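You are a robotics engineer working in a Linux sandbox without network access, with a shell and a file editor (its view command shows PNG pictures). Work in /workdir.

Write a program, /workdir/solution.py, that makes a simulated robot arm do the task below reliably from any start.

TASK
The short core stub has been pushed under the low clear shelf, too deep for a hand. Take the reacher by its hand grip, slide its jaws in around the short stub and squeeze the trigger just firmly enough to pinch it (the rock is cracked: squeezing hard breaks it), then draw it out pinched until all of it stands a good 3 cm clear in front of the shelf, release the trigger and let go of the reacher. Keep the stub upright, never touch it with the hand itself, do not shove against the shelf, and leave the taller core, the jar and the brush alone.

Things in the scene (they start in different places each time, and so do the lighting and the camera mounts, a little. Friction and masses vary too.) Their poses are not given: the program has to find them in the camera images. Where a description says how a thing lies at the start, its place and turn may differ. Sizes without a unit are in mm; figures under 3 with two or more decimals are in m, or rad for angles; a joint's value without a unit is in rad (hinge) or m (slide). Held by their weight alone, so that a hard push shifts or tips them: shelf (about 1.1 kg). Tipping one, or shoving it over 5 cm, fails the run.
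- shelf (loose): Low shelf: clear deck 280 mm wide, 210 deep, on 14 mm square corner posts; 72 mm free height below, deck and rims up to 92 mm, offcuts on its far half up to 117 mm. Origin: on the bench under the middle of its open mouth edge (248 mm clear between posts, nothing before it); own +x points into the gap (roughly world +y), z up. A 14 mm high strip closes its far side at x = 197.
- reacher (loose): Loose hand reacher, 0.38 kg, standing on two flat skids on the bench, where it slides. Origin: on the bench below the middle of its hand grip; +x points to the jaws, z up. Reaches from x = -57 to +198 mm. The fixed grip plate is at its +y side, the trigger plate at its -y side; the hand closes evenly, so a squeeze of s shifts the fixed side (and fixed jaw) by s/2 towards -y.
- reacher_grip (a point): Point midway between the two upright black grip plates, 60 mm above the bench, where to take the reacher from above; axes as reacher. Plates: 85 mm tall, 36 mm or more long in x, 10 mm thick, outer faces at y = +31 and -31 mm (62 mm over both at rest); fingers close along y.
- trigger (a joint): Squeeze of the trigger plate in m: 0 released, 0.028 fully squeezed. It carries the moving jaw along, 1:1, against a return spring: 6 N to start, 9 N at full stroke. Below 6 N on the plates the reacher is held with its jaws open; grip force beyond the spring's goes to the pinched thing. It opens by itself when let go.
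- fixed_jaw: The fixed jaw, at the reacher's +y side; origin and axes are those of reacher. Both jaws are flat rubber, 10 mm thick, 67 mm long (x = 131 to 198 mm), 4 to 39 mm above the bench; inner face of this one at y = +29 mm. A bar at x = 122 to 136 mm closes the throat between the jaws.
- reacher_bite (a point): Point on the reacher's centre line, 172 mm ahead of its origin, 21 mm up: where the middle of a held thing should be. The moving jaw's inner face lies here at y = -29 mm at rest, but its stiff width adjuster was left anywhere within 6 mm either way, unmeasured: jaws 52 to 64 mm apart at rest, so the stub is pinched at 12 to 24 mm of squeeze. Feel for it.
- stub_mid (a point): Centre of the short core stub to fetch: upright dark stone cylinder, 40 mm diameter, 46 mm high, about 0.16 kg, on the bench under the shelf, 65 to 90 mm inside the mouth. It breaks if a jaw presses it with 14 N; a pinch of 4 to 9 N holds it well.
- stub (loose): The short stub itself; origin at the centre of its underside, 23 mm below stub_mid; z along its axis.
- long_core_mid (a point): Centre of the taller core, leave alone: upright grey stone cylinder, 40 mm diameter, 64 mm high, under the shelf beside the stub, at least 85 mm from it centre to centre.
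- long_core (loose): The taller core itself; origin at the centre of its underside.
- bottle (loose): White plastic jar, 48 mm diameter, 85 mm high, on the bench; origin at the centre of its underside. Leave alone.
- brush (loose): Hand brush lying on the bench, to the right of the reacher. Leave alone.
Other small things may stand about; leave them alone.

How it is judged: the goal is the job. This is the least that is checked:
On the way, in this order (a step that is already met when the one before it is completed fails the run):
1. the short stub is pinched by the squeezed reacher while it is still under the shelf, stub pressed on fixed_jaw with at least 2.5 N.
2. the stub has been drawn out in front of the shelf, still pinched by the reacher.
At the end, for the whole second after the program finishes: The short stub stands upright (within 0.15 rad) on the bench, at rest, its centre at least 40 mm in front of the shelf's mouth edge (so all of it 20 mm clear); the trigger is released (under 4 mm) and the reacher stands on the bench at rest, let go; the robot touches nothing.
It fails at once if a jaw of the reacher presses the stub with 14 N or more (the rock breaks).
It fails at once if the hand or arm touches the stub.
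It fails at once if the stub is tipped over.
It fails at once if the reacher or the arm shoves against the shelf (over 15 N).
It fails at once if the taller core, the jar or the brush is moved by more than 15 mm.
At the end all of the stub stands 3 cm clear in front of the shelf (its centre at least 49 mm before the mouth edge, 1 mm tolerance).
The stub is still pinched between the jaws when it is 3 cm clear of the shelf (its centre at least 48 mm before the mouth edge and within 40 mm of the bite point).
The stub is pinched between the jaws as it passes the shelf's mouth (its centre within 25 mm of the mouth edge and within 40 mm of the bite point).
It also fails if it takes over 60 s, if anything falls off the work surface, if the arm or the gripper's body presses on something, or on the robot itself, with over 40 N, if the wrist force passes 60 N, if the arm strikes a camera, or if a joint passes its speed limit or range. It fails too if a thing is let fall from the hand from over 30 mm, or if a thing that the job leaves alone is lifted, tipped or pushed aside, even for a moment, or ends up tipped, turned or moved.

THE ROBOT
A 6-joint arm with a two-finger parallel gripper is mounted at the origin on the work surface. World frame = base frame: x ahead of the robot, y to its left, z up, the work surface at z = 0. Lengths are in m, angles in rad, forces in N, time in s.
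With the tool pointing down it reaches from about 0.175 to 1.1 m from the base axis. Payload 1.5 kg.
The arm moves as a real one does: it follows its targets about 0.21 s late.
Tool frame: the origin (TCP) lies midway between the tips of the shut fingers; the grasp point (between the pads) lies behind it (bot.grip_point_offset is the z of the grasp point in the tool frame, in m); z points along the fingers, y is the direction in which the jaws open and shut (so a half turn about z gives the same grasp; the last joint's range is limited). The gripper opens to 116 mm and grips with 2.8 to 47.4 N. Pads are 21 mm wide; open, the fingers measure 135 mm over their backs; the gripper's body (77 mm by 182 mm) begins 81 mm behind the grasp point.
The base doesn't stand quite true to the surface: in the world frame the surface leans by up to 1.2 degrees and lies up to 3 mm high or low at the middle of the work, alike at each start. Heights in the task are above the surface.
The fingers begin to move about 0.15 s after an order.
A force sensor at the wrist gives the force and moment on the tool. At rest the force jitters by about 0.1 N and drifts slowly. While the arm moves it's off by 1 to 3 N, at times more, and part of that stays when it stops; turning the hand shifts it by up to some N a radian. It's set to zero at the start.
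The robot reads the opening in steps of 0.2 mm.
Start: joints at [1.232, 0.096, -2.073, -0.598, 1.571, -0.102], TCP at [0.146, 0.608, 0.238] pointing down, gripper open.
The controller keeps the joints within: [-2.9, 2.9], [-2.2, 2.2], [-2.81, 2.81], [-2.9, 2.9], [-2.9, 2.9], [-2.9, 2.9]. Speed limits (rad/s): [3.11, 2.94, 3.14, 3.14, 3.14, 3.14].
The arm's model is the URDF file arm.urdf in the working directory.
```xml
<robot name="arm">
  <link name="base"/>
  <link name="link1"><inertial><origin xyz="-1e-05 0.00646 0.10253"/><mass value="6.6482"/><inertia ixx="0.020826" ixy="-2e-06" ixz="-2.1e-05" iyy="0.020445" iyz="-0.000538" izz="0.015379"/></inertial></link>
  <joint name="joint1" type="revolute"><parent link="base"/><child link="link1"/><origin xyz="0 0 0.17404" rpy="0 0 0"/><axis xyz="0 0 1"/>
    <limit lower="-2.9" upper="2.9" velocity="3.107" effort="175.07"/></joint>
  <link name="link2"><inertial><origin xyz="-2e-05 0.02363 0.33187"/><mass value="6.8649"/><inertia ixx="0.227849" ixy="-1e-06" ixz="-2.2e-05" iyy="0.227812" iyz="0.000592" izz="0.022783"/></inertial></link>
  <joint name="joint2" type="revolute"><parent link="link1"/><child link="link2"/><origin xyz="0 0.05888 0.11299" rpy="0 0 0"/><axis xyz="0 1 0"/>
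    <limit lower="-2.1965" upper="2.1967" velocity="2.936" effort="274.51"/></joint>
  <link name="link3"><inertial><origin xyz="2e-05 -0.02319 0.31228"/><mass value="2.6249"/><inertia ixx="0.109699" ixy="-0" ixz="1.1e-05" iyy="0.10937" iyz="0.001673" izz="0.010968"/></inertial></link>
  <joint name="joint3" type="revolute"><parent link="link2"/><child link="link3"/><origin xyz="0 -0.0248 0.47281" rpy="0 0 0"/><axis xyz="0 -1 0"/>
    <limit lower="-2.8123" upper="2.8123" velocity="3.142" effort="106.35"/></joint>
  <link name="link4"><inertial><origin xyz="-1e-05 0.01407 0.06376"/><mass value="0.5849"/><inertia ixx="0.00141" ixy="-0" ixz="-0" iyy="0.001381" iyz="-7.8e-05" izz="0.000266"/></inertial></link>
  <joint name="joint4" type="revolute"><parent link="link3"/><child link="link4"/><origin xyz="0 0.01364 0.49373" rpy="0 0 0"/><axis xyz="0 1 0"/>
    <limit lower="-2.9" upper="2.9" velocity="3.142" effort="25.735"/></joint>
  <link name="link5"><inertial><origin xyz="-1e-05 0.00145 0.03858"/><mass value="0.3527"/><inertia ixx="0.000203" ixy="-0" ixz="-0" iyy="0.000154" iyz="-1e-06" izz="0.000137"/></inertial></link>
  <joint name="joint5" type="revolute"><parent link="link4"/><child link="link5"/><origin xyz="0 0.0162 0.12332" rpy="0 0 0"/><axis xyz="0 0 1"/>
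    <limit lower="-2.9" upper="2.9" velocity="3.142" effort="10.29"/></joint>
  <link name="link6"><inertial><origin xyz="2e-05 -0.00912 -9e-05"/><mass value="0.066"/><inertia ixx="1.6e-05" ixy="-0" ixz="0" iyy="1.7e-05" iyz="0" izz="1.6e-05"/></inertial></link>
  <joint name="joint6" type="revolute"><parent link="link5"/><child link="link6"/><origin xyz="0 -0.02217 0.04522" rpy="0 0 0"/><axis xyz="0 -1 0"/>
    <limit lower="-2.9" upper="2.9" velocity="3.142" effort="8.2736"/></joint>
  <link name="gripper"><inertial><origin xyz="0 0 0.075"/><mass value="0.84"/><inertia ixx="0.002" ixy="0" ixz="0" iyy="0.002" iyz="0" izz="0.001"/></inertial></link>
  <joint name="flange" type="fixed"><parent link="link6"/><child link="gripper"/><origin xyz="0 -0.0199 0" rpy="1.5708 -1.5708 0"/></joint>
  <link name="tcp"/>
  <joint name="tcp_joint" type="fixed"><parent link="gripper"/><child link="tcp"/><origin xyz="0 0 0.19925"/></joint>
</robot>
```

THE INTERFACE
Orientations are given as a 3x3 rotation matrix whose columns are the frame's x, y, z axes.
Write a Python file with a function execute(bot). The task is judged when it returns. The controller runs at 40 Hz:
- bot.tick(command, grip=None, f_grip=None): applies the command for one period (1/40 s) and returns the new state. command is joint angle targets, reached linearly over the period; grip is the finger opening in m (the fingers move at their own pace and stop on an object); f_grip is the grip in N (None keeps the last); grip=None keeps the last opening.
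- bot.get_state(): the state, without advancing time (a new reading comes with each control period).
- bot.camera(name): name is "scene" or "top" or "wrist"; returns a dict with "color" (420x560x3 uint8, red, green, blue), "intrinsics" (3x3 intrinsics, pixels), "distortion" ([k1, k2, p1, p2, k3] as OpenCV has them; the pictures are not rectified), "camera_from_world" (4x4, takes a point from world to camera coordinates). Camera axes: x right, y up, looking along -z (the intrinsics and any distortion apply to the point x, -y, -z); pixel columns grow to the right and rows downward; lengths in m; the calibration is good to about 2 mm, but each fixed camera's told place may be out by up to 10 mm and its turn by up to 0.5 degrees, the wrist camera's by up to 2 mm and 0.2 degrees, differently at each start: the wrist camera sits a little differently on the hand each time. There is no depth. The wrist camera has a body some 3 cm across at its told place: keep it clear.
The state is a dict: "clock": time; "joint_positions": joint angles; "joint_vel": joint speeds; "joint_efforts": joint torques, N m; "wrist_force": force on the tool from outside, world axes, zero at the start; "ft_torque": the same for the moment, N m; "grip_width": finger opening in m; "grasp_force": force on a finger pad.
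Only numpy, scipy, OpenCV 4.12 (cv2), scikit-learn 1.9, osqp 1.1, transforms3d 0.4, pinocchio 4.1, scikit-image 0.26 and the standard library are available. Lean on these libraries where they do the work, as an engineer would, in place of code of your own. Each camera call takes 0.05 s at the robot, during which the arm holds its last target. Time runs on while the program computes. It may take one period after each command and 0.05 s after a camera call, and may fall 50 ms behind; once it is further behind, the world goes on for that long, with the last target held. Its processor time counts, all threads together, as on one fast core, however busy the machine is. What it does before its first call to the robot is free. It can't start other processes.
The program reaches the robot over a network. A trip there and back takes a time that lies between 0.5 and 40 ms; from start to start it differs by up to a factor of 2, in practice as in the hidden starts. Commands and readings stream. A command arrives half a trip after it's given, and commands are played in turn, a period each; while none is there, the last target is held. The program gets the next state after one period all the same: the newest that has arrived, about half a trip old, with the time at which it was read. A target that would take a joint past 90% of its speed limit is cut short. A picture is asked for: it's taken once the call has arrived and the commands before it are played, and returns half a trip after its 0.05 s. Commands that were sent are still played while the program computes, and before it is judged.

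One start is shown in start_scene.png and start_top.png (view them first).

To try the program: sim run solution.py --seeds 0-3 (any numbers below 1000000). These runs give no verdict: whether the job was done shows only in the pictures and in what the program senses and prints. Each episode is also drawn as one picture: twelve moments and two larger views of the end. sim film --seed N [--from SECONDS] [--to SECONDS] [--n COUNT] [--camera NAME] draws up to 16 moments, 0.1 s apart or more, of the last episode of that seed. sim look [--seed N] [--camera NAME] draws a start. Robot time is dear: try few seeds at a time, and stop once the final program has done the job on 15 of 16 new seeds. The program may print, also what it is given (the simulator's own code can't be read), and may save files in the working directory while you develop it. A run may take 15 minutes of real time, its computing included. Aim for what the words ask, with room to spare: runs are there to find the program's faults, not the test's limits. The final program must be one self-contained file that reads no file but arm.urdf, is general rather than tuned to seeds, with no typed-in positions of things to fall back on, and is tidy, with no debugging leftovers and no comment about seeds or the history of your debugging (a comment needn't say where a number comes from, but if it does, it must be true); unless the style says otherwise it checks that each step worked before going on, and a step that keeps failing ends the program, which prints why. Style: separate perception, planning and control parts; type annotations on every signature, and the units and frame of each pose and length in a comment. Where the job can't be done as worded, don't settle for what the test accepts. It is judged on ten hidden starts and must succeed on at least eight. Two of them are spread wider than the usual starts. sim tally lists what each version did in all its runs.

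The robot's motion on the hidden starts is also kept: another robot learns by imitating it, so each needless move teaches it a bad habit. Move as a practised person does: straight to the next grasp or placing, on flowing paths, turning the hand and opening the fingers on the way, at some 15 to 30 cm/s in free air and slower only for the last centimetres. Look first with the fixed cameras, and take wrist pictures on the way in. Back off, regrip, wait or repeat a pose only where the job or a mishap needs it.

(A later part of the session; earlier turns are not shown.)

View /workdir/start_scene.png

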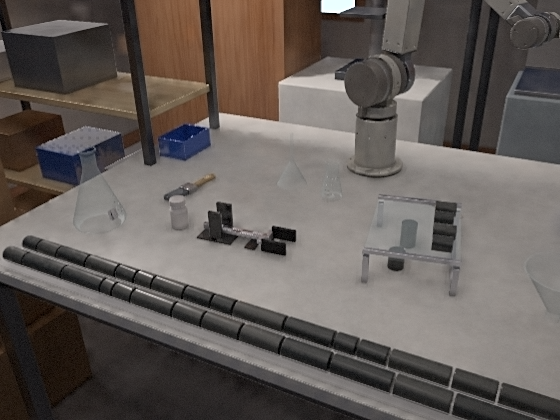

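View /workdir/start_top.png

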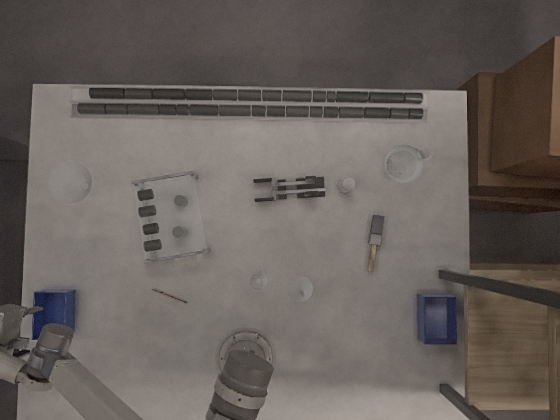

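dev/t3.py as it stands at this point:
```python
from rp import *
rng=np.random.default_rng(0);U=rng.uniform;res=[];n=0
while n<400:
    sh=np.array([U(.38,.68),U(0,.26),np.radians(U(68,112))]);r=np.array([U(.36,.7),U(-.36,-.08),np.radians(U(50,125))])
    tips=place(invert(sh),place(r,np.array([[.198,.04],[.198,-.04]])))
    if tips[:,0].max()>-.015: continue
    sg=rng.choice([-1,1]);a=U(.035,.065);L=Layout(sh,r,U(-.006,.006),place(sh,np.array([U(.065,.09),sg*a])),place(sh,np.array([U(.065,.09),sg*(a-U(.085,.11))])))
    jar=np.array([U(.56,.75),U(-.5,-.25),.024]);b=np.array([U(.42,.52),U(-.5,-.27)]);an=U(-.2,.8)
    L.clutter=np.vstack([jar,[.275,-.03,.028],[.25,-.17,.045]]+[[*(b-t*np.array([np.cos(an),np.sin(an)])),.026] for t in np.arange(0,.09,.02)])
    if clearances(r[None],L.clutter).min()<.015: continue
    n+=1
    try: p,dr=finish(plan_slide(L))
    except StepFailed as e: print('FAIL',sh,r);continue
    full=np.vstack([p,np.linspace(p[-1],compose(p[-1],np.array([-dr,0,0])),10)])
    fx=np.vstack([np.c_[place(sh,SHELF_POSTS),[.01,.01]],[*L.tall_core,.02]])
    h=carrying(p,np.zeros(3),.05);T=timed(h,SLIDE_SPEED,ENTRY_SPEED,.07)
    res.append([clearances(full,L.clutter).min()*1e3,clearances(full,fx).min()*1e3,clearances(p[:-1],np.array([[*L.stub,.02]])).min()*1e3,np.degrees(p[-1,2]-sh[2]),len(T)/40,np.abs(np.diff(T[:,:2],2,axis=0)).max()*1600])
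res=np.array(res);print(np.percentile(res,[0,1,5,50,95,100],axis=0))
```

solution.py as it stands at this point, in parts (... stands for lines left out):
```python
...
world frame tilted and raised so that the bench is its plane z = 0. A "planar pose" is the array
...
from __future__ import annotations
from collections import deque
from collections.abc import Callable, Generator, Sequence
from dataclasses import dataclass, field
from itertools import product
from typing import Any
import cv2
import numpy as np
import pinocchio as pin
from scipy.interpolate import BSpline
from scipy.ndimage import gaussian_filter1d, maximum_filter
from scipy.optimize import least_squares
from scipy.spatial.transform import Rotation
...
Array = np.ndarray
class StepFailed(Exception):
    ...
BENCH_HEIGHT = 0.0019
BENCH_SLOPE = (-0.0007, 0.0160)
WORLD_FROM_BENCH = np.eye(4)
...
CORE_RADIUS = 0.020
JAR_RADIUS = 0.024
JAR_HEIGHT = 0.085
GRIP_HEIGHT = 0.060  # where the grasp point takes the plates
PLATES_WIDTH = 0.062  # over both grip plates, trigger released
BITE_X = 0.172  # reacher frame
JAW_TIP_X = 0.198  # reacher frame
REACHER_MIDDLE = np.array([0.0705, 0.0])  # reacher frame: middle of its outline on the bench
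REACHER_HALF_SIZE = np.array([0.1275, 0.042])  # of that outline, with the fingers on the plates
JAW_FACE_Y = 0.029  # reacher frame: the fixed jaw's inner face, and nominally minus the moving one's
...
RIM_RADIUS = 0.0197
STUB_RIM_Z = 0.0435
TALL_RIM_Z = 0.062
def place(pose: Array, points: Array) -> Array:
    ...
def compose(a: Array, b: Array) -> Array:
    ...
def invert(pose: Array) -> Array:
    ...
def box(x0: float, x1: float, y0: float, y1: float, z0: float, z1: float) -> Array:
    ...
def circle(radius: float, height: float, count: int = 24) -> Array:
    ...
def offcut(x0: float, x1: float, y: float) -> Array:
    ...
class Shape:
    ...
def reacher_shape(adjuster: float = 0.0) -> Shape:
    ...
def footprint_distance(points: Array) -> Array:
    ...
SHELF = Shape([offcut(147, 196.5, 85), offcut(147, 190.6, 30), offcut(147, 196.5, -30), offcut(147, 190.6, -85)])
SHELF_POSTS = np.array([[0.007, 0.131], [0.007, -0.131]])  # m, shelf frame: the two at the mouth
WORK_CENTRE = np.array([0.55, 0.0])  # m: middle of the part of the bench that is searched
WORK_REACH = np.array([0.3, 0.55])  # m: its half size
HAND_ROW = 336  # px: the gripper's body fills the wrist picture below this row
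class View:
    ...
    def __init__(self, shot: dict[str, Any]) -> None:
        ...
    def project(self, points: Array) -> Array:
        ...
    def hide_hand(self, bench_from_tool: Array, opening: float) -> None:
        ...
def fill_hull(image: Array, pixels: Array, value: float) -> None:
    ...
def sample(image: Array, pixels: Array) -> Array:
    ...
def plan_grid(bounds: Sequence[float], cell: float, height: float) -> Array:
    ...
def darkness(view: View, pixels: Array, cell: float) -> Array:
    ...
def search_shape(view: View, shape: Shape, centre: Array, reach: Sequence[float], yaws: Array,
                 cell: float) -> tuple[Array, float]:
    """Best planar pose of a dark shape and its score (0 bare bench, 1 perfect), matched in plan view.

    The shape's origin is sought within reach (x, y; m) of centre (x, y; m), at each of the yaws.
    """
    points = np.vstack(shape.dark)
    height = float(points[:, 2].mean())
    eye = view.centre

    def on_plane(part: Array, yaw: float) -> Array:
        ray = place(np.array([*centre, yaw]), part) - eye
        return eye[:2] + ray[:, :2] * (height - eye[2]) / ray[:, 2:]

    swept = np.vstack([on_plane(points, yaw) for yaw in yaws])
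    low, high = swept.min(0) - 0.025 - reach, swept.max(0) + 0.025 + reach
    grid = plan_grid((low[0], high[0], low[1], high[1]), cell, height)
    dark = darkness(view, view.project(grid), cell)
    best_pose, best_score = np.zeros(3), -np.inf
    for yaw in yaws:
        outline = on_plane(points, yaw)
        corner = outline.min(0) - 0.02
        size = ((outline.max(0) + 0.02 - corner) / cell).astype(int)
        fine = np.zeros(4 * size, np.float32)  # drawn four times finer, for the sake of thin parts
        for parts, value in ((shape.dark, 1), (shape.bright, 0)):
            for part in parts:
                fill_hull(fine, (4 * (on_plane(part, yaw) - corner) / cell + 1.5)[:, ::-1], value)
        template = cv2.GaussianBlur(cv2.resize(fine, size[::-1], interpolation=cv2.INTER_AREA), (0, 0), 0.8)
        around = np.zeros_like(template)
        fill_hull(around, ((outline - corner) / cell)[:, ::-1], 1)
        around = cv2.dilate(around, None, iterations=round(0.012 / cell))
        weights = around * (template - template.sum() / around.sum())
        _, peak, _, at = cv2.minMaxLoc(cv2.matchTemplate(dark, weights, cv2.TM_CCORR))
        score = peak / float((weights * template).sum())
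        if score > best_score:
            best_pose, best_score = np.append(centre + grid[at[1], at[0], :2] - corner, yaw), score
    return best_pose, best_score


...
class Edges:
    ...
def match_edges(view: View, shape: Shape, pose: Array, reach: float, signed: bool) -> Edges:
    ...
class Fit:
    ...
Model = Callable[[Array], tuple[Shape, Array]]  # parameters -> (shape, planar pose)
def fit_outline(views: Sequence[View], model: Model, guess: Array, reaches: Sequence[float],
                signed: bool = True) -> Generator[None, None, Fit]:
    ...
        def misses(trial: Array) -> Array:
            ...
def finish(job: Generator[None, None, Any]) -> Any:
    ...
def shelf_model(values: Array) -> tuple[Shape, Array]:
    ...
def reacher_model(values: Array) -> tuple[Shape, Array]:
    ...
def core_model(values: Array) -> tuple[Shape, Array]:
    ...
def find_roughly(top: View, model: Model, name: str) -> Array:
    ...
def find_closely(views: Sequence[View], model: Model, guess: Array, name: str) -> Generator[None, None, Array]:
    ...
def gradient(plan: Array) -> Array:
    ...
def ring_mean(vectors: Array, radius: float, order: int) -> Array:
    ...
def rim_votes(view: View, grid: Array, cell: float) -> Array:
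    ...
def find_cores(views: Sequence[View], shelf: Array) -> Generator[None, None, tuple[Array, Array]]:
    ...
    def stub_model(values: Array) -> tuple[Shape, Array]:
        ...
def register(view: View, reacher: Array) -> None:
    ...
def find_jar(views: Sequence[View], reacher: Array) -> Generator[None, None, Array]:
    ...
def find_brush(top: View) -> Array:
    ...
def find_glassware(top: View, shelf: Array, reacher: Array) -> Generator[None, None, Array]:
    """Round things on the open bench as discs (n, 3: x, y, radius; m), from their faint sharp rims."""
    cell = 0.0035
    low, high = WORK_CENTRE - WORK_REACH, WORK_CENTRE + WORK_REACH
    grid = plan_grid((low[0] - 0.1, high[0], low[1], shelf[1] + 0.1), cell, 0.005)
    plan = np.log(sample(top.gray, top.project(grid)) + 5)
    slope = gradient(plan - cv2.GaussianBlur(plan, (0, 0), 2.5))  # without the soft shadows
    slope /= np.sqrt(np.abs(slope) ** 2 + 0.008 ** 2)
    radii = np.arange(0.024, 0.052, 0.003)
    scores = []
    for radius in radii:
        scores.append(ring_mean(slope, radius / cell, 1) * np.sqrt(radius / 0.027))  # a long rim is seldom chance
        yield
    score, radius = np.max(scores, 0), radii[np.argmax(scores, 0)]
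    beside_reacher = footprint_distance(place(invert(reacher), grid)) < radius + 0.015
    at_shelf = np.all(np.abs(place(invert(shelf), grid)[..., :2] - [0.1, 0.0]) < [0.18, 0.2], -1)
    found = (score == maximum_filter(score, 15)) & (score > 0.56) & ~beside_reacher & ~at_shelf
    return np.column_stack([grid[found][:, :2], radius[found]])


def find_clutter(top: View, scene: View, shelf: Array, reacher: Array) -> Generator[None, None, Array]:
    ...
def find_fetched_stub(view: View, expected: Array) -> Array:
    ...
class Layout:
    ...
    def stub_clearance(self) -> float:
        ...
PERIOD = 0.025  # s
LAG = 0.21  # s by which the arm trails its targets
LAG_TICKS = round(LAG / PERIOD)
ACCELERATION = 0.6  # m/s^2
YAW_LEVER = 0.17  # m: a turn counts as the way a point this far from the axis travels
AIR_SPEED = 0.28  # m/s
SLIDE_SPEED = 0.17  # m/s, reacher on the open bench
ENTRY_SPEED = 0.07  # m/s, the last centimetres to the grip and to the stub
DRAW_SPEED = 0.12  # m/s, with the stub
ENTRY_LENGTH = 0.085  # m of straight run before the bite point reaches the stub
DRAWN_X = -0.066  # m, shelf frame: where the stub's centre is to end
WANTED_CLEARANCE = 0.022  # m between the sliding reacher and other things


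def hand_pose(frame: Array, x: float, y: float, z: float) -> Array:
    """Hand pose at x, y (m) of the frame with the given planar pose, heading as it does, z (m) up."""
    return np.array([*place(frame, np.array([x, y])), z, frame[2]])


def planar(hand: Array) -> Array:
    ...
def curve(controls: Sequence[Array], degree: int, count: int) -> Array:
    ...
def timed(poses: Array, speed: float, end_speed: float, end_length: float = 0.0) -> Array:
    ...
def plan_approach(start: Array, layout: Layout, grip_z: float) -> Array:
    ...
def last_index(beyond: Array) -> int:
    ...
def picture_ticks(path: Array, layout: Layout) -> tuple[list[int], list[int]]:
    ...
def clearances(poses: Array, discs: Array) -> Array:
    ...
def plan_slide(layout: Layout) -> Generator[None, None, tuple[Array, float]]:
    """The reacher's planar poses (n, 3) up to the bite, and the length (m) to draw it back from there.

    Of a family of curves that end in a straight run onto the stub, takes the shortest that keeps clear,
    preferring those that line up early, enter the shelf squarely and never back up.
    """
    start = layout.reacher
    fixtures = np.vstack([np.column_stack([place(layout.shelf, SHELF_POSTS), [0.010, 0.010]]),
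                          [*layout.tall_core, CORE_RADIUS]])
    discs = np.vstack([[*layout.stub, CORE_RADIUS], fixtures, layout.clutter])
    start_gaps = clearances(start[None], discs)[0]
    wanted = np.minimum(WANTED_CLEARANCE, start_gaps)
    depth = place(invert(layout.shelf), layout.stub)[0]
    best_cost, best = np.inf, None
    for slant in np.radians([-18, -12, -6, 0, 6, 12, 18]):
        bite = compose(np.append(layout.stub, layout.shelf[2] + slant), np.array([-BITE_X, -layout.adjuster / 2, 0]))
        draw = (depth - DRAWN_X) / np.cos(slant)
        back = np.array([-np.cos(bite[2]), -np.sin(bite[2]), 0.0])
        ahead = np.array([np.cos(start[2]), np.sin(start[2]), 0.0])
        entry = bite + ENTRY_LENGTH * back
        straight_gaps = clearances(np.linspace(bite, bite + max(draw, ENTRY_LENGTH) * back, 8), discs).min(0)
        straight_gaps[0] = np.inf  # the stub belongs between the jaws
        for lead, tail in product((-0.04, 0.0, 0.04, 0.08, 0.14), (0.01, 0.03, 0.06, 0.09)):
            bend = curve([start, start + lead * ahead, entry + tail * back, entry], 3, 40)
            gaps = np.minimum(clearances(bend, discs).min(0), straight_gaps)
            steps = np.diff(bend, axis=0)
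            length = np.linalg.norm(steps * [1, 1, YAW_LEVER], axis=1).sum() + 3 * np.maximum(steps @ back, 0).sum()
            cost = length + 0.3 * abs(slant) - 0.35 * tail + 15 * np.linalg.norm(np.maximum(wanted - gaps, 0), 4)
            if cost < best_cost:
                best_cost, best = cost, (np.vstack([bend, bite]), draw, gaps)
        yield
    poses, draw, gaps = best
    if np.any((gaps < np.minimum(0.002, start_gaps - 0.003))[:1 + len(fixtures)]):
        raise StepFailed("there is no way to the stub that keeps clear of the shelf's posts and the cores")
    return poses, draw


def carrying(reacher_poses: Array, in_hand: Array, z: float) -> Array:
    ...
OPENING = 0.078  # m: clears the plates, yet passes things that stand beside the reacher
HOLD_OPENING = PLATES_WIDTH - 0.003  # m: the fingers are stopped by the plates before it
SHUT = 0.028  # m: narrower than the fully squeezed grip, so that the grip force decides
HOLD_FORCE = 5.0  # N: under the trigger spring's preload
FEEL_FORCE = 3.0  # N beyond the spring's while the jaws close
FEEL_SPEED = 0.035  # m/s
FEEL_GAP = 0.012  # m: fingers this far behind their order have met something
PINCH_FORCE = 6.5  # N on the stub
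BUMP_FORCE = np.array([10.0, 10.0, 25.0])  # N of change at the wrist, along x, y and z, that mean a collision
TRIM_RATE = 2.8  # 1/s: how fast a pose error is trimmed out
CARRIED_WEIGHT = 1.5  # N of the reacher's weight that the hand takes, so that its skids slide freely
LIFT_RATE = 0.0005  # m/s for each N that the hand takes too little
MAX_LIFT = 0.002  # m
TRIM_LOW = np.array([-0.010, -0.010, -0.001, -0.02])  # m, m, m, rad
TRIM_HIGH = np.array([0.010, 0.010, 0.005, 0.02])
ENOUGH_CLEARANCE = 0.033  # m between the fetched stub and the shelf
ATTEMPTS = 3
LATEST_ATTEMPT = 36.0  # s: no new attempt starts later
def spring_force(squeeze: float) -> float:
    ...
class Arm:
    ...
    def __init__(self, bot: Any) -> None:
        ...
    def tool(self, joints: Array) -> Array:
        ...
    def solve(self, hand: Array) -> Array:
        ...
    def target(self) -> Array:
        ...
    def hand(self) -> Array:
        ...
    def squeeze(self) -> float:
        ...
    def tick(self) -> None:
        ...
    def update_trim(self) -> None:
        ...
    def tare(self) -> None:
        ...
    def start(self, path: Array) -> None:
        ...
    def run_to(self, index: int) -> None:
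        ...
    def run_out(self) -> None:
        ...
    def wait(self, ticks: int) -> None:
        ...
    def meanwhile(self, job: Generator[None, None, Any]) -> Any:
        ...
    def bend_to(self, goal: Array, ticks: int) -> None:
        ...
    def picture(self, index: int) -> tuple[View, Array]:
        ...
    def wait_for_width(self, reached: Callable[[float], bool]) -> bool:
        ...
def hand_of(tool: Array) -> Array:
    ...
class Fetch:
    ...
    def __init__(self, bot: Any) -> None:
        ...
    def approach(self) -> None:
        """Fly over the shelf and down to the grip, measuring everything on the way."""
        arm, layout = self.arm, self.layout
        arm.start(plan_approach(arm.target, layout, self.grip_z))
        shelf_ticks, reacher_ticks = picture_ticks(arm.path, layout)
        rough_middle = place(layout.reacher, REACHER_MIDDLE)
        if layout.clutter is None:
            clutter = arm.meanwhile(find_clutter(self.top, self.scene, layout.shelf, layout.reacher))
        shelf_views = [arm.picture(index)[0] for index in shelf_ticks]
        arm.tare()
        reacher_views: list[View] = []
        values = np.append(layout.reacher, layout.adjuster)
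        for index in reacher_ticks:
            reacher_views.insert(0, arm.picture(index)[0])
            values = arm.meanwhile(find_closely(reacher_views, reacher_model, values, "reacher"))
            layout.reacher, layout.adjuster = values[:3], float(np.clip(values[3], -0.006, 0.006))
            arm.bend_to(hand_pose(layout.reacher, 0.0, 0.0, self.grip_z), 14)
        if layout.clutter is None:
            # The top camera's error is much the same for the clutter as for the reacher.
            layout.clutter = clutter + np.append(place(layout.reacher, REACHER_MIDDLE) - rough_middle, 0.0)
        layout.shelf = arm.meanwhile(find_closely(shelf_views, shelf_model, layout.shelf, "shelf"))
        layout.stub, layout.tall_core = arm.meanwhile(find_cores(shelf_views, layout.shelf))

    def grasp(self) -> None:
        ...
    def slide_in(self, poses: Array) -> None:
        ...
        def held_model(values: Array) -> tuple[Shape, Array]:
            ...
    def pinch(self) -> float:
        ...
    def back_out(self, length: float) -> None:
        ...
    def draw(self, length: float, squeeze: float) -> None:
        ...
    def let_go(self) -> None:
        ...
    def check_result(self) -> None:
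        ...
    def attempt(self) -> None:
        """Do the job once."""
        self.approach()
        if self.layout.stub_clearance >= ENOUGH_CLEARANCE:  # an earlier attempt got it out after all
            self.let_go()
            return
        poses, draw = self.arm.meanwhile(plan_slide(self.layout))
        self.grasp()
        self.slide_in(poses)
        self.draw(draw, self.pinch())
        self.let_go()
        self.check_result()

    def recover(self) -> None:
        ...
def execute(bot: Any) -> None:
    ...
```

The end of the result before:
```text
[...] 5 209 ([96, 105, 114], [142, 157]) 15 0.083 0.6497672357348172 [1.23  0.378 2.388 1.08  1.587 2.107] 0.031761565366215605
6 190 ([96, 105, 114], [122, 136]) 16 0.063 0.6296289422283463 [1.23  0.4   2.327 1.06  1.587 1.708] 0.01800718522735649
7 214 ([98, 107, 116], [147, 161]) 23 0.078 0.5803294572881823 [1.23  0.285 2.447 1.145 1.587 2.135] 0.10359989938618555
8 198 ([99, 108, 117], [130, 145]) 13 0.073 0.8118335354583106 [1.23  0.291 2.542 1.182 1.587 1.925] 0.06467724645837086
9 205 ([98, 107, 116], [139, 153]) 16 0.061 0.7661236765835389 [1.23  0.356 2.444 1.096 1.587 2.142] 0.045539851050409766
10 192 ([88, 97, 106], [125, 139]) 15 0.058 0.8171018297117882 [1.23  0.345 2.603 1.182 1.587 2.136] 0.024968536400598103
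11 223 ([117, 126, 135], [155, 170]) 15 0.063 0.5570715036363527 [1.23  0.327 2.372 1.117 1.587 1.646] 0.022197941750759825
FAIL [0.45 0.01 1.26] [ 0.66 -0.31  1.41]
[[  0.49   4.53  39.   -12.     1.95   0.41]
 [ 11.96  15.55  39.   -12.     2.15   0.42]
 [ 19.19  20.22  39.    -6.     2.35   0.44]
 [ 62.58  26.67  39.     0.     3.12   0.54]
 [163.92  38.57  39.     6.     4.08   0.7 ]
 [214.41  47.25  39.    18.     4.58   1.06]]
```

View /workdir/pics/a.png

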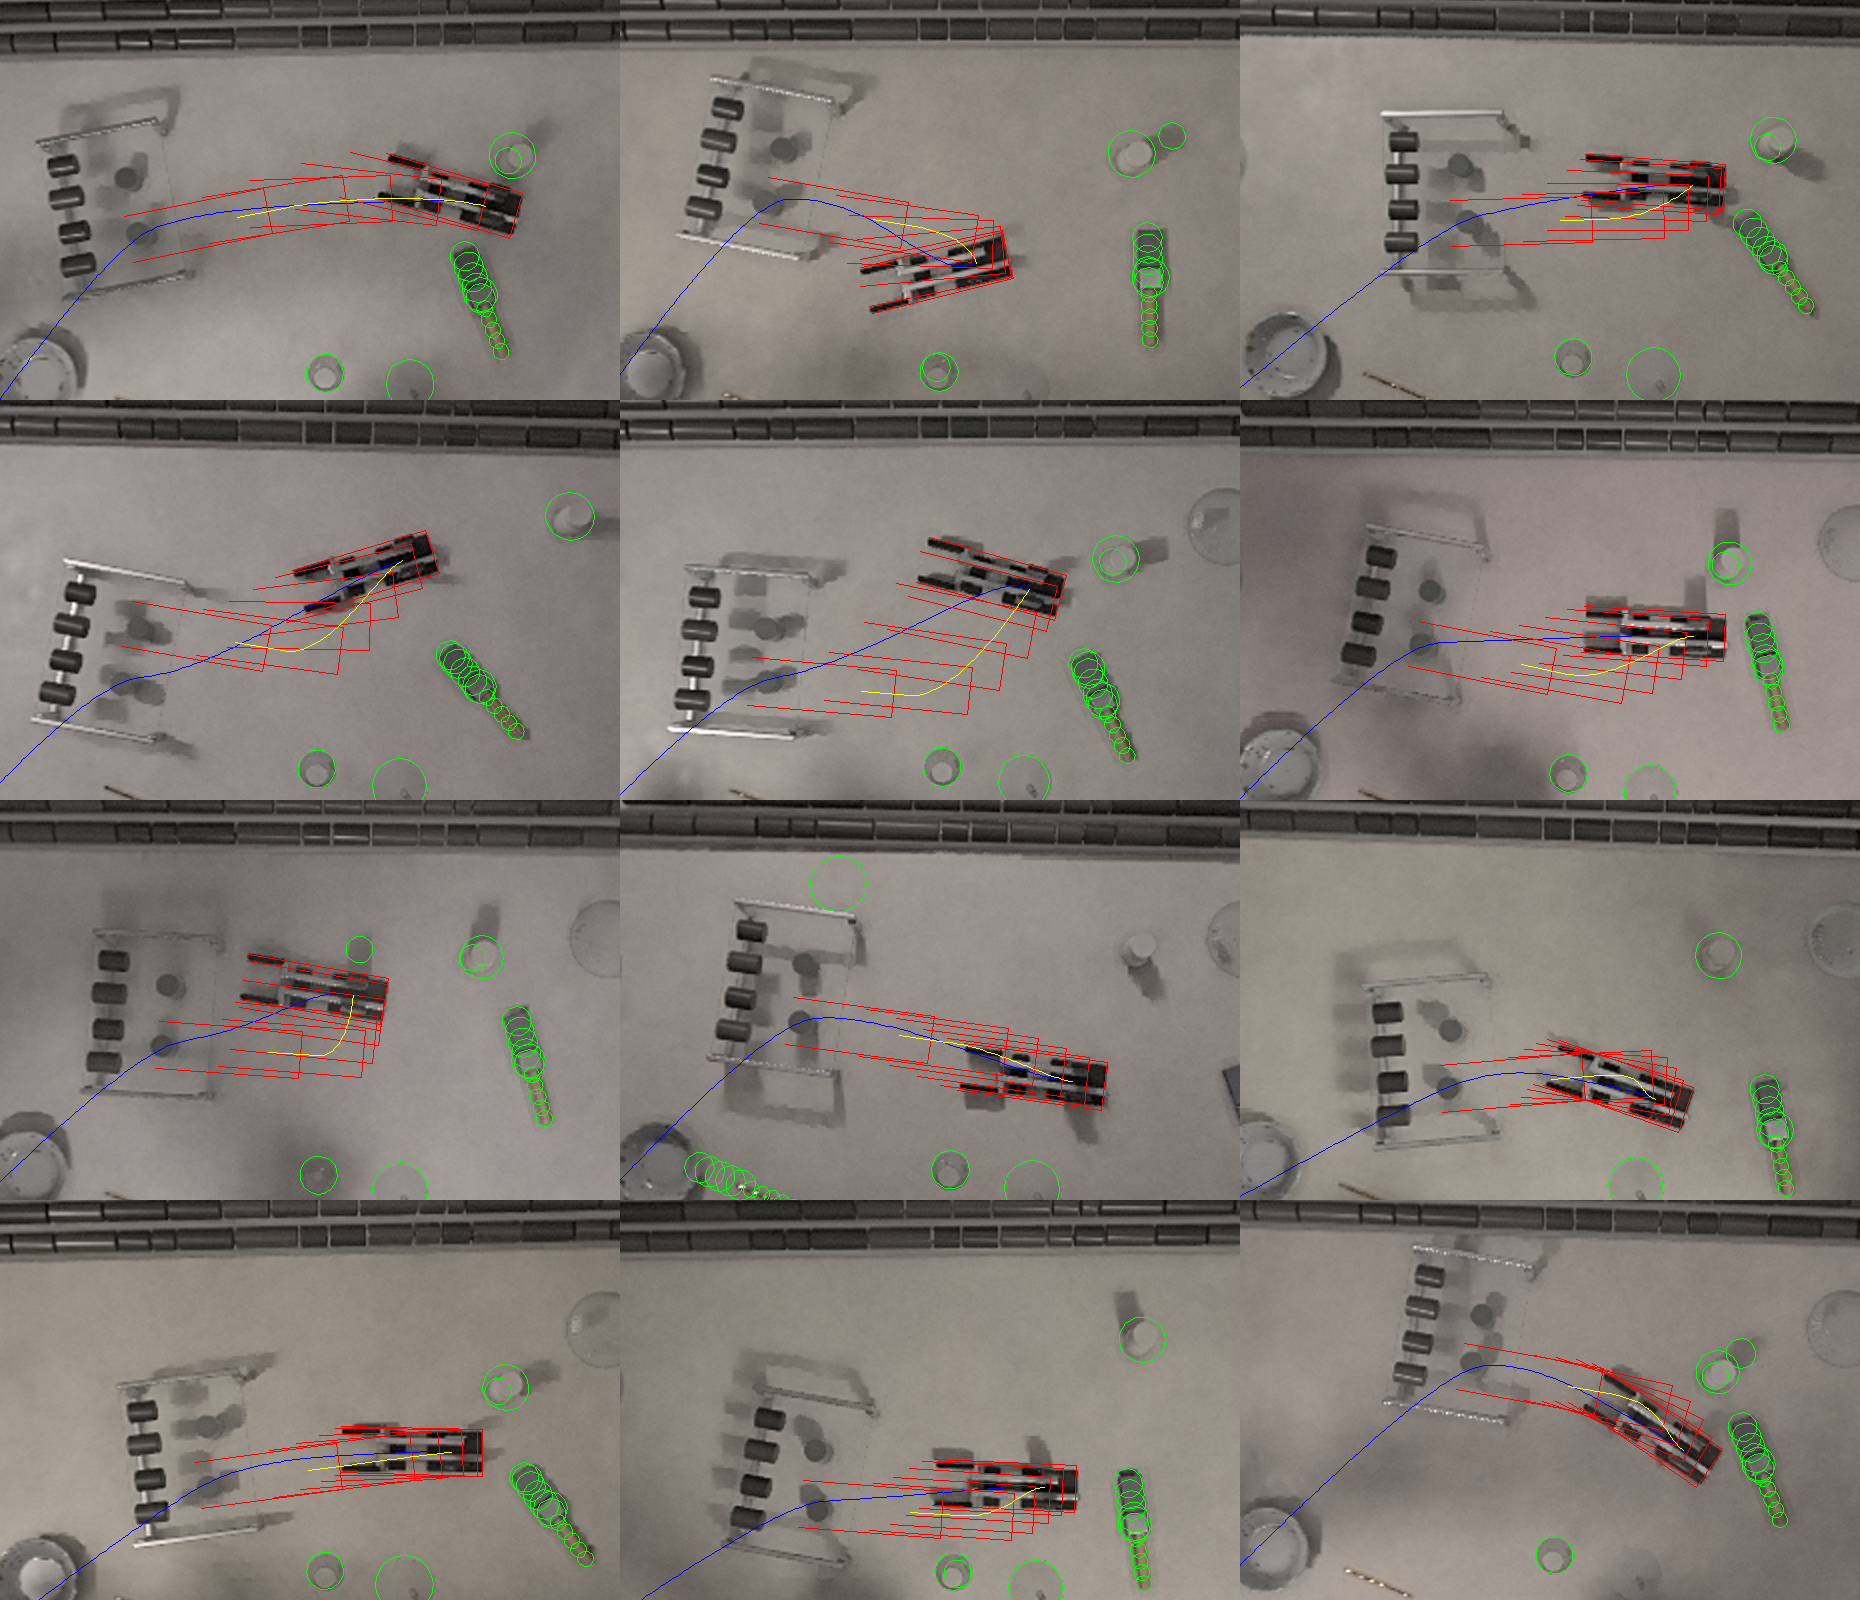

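```bash
cd /workdir; python3 - <<'E'
s=open('solution.py').read()
def rep(a,b,n=1):
    global s
    assert s.count(a)==n,(a,s.count(a))
    s=s.replace(a,b)
rep("< radius + 0.015","< radius + 0.035")
rep("""            steps = np.diff(bend, axis=0)
""","""            if np.any((gaps < least)[:1 + len(fixtures)]):
                continue
            steps = np.diff(bend, axis=0)
""")
rep("    wanted = np.minimum(WANTED_CLEARANCE, start_gaps)","    wanted, least = np.minimum(WANTED_CLEARANCE, start_gaps), np.minimum(LEAST_CLEARANCE, start_gaps - 0.003)")
rep("draw, gaps)","draw)")
rep("""    poses, draw, gaps = best
    if np.any((gaps < np.minimum(0.002, start_gaps - 0.003))[:1 + len(fixtures)]):""","    if best is None:")
rep("    return poses, draw\n","    return best\n")
rep("and other things\n","and other things\nLEAST_CLEARANCE = 0.005  # m between it and the posts or cores\n")
rep("""        if layout.clutter is None:
            clutter = arm.meanwhile(find_clutter(self.top, self.scene, layout.shelf, layout.reacher))
""","""        first_look = layout.clutter is None
        rough_clutter = (arm.meanwhile(find_clutter(self.top, self.scene, layout.shelf, layout.reacher))
                         if first_look else None)
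""")
rep("        if layout.clutter is None:\n            # The top","        if first_look:\n            # The top")
rep("layout.clutter = clutter +","layout.clutter = rough_clutter +")
open('solution.py','w').write(s)
E
OMP_NUM_THREADS=1 python3 dev/t3.py; python3 dev/mk.py
cat solution.py > dev/fault.py; cat >> dev/fault.py <<'E'

_fc=find_cores;_ps=plan_slide;N=[0]
def find_cores(views,shelf):
    N[0]+=1
    r=yield from _fc(views,shelf)
    if N[0]==1: raise StepFailed("injected: cores not seen")
    if N[0]==2: return place(np.r_[r[0],shelf[2]],np.array([-.06,0])),r[1]
    return r
E
sim run dev/fault.py --seeds 6
```

```text
[[-35.91   5.54  39.   -12.     1.95   0.41]
 [  2.84  14.31  39.   -12.     2.15   0.42]
 [ 19.01  20.22  39.    -6.     2.35   0.44]
 [ 62.42  26.65  39.     0.     3.12   0.54]
 [163.89  38.56  39.     6.     4.08   0.7 ]
 [214.41  47.25  39.    18.     4.58   1.06]]
seed 6: ran (30.45 s)
  peaks (forces smoothed over 0.04 s; joint_speed as a share of its limit): {'wrist_N': 7.23, 'joint_speed': 0.22}
  printed:
    Attempt 1 failed: injected: cores not seen.
    Attempt 2 failed: the trigger stopped at 28.2 mm, not on the stub at 21.4 mm.
    Done: the stub stands 47 mm clear of the shelf.
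seed 6 drawn, picture: /workdir/pics/film_23_6.png
1 run
```

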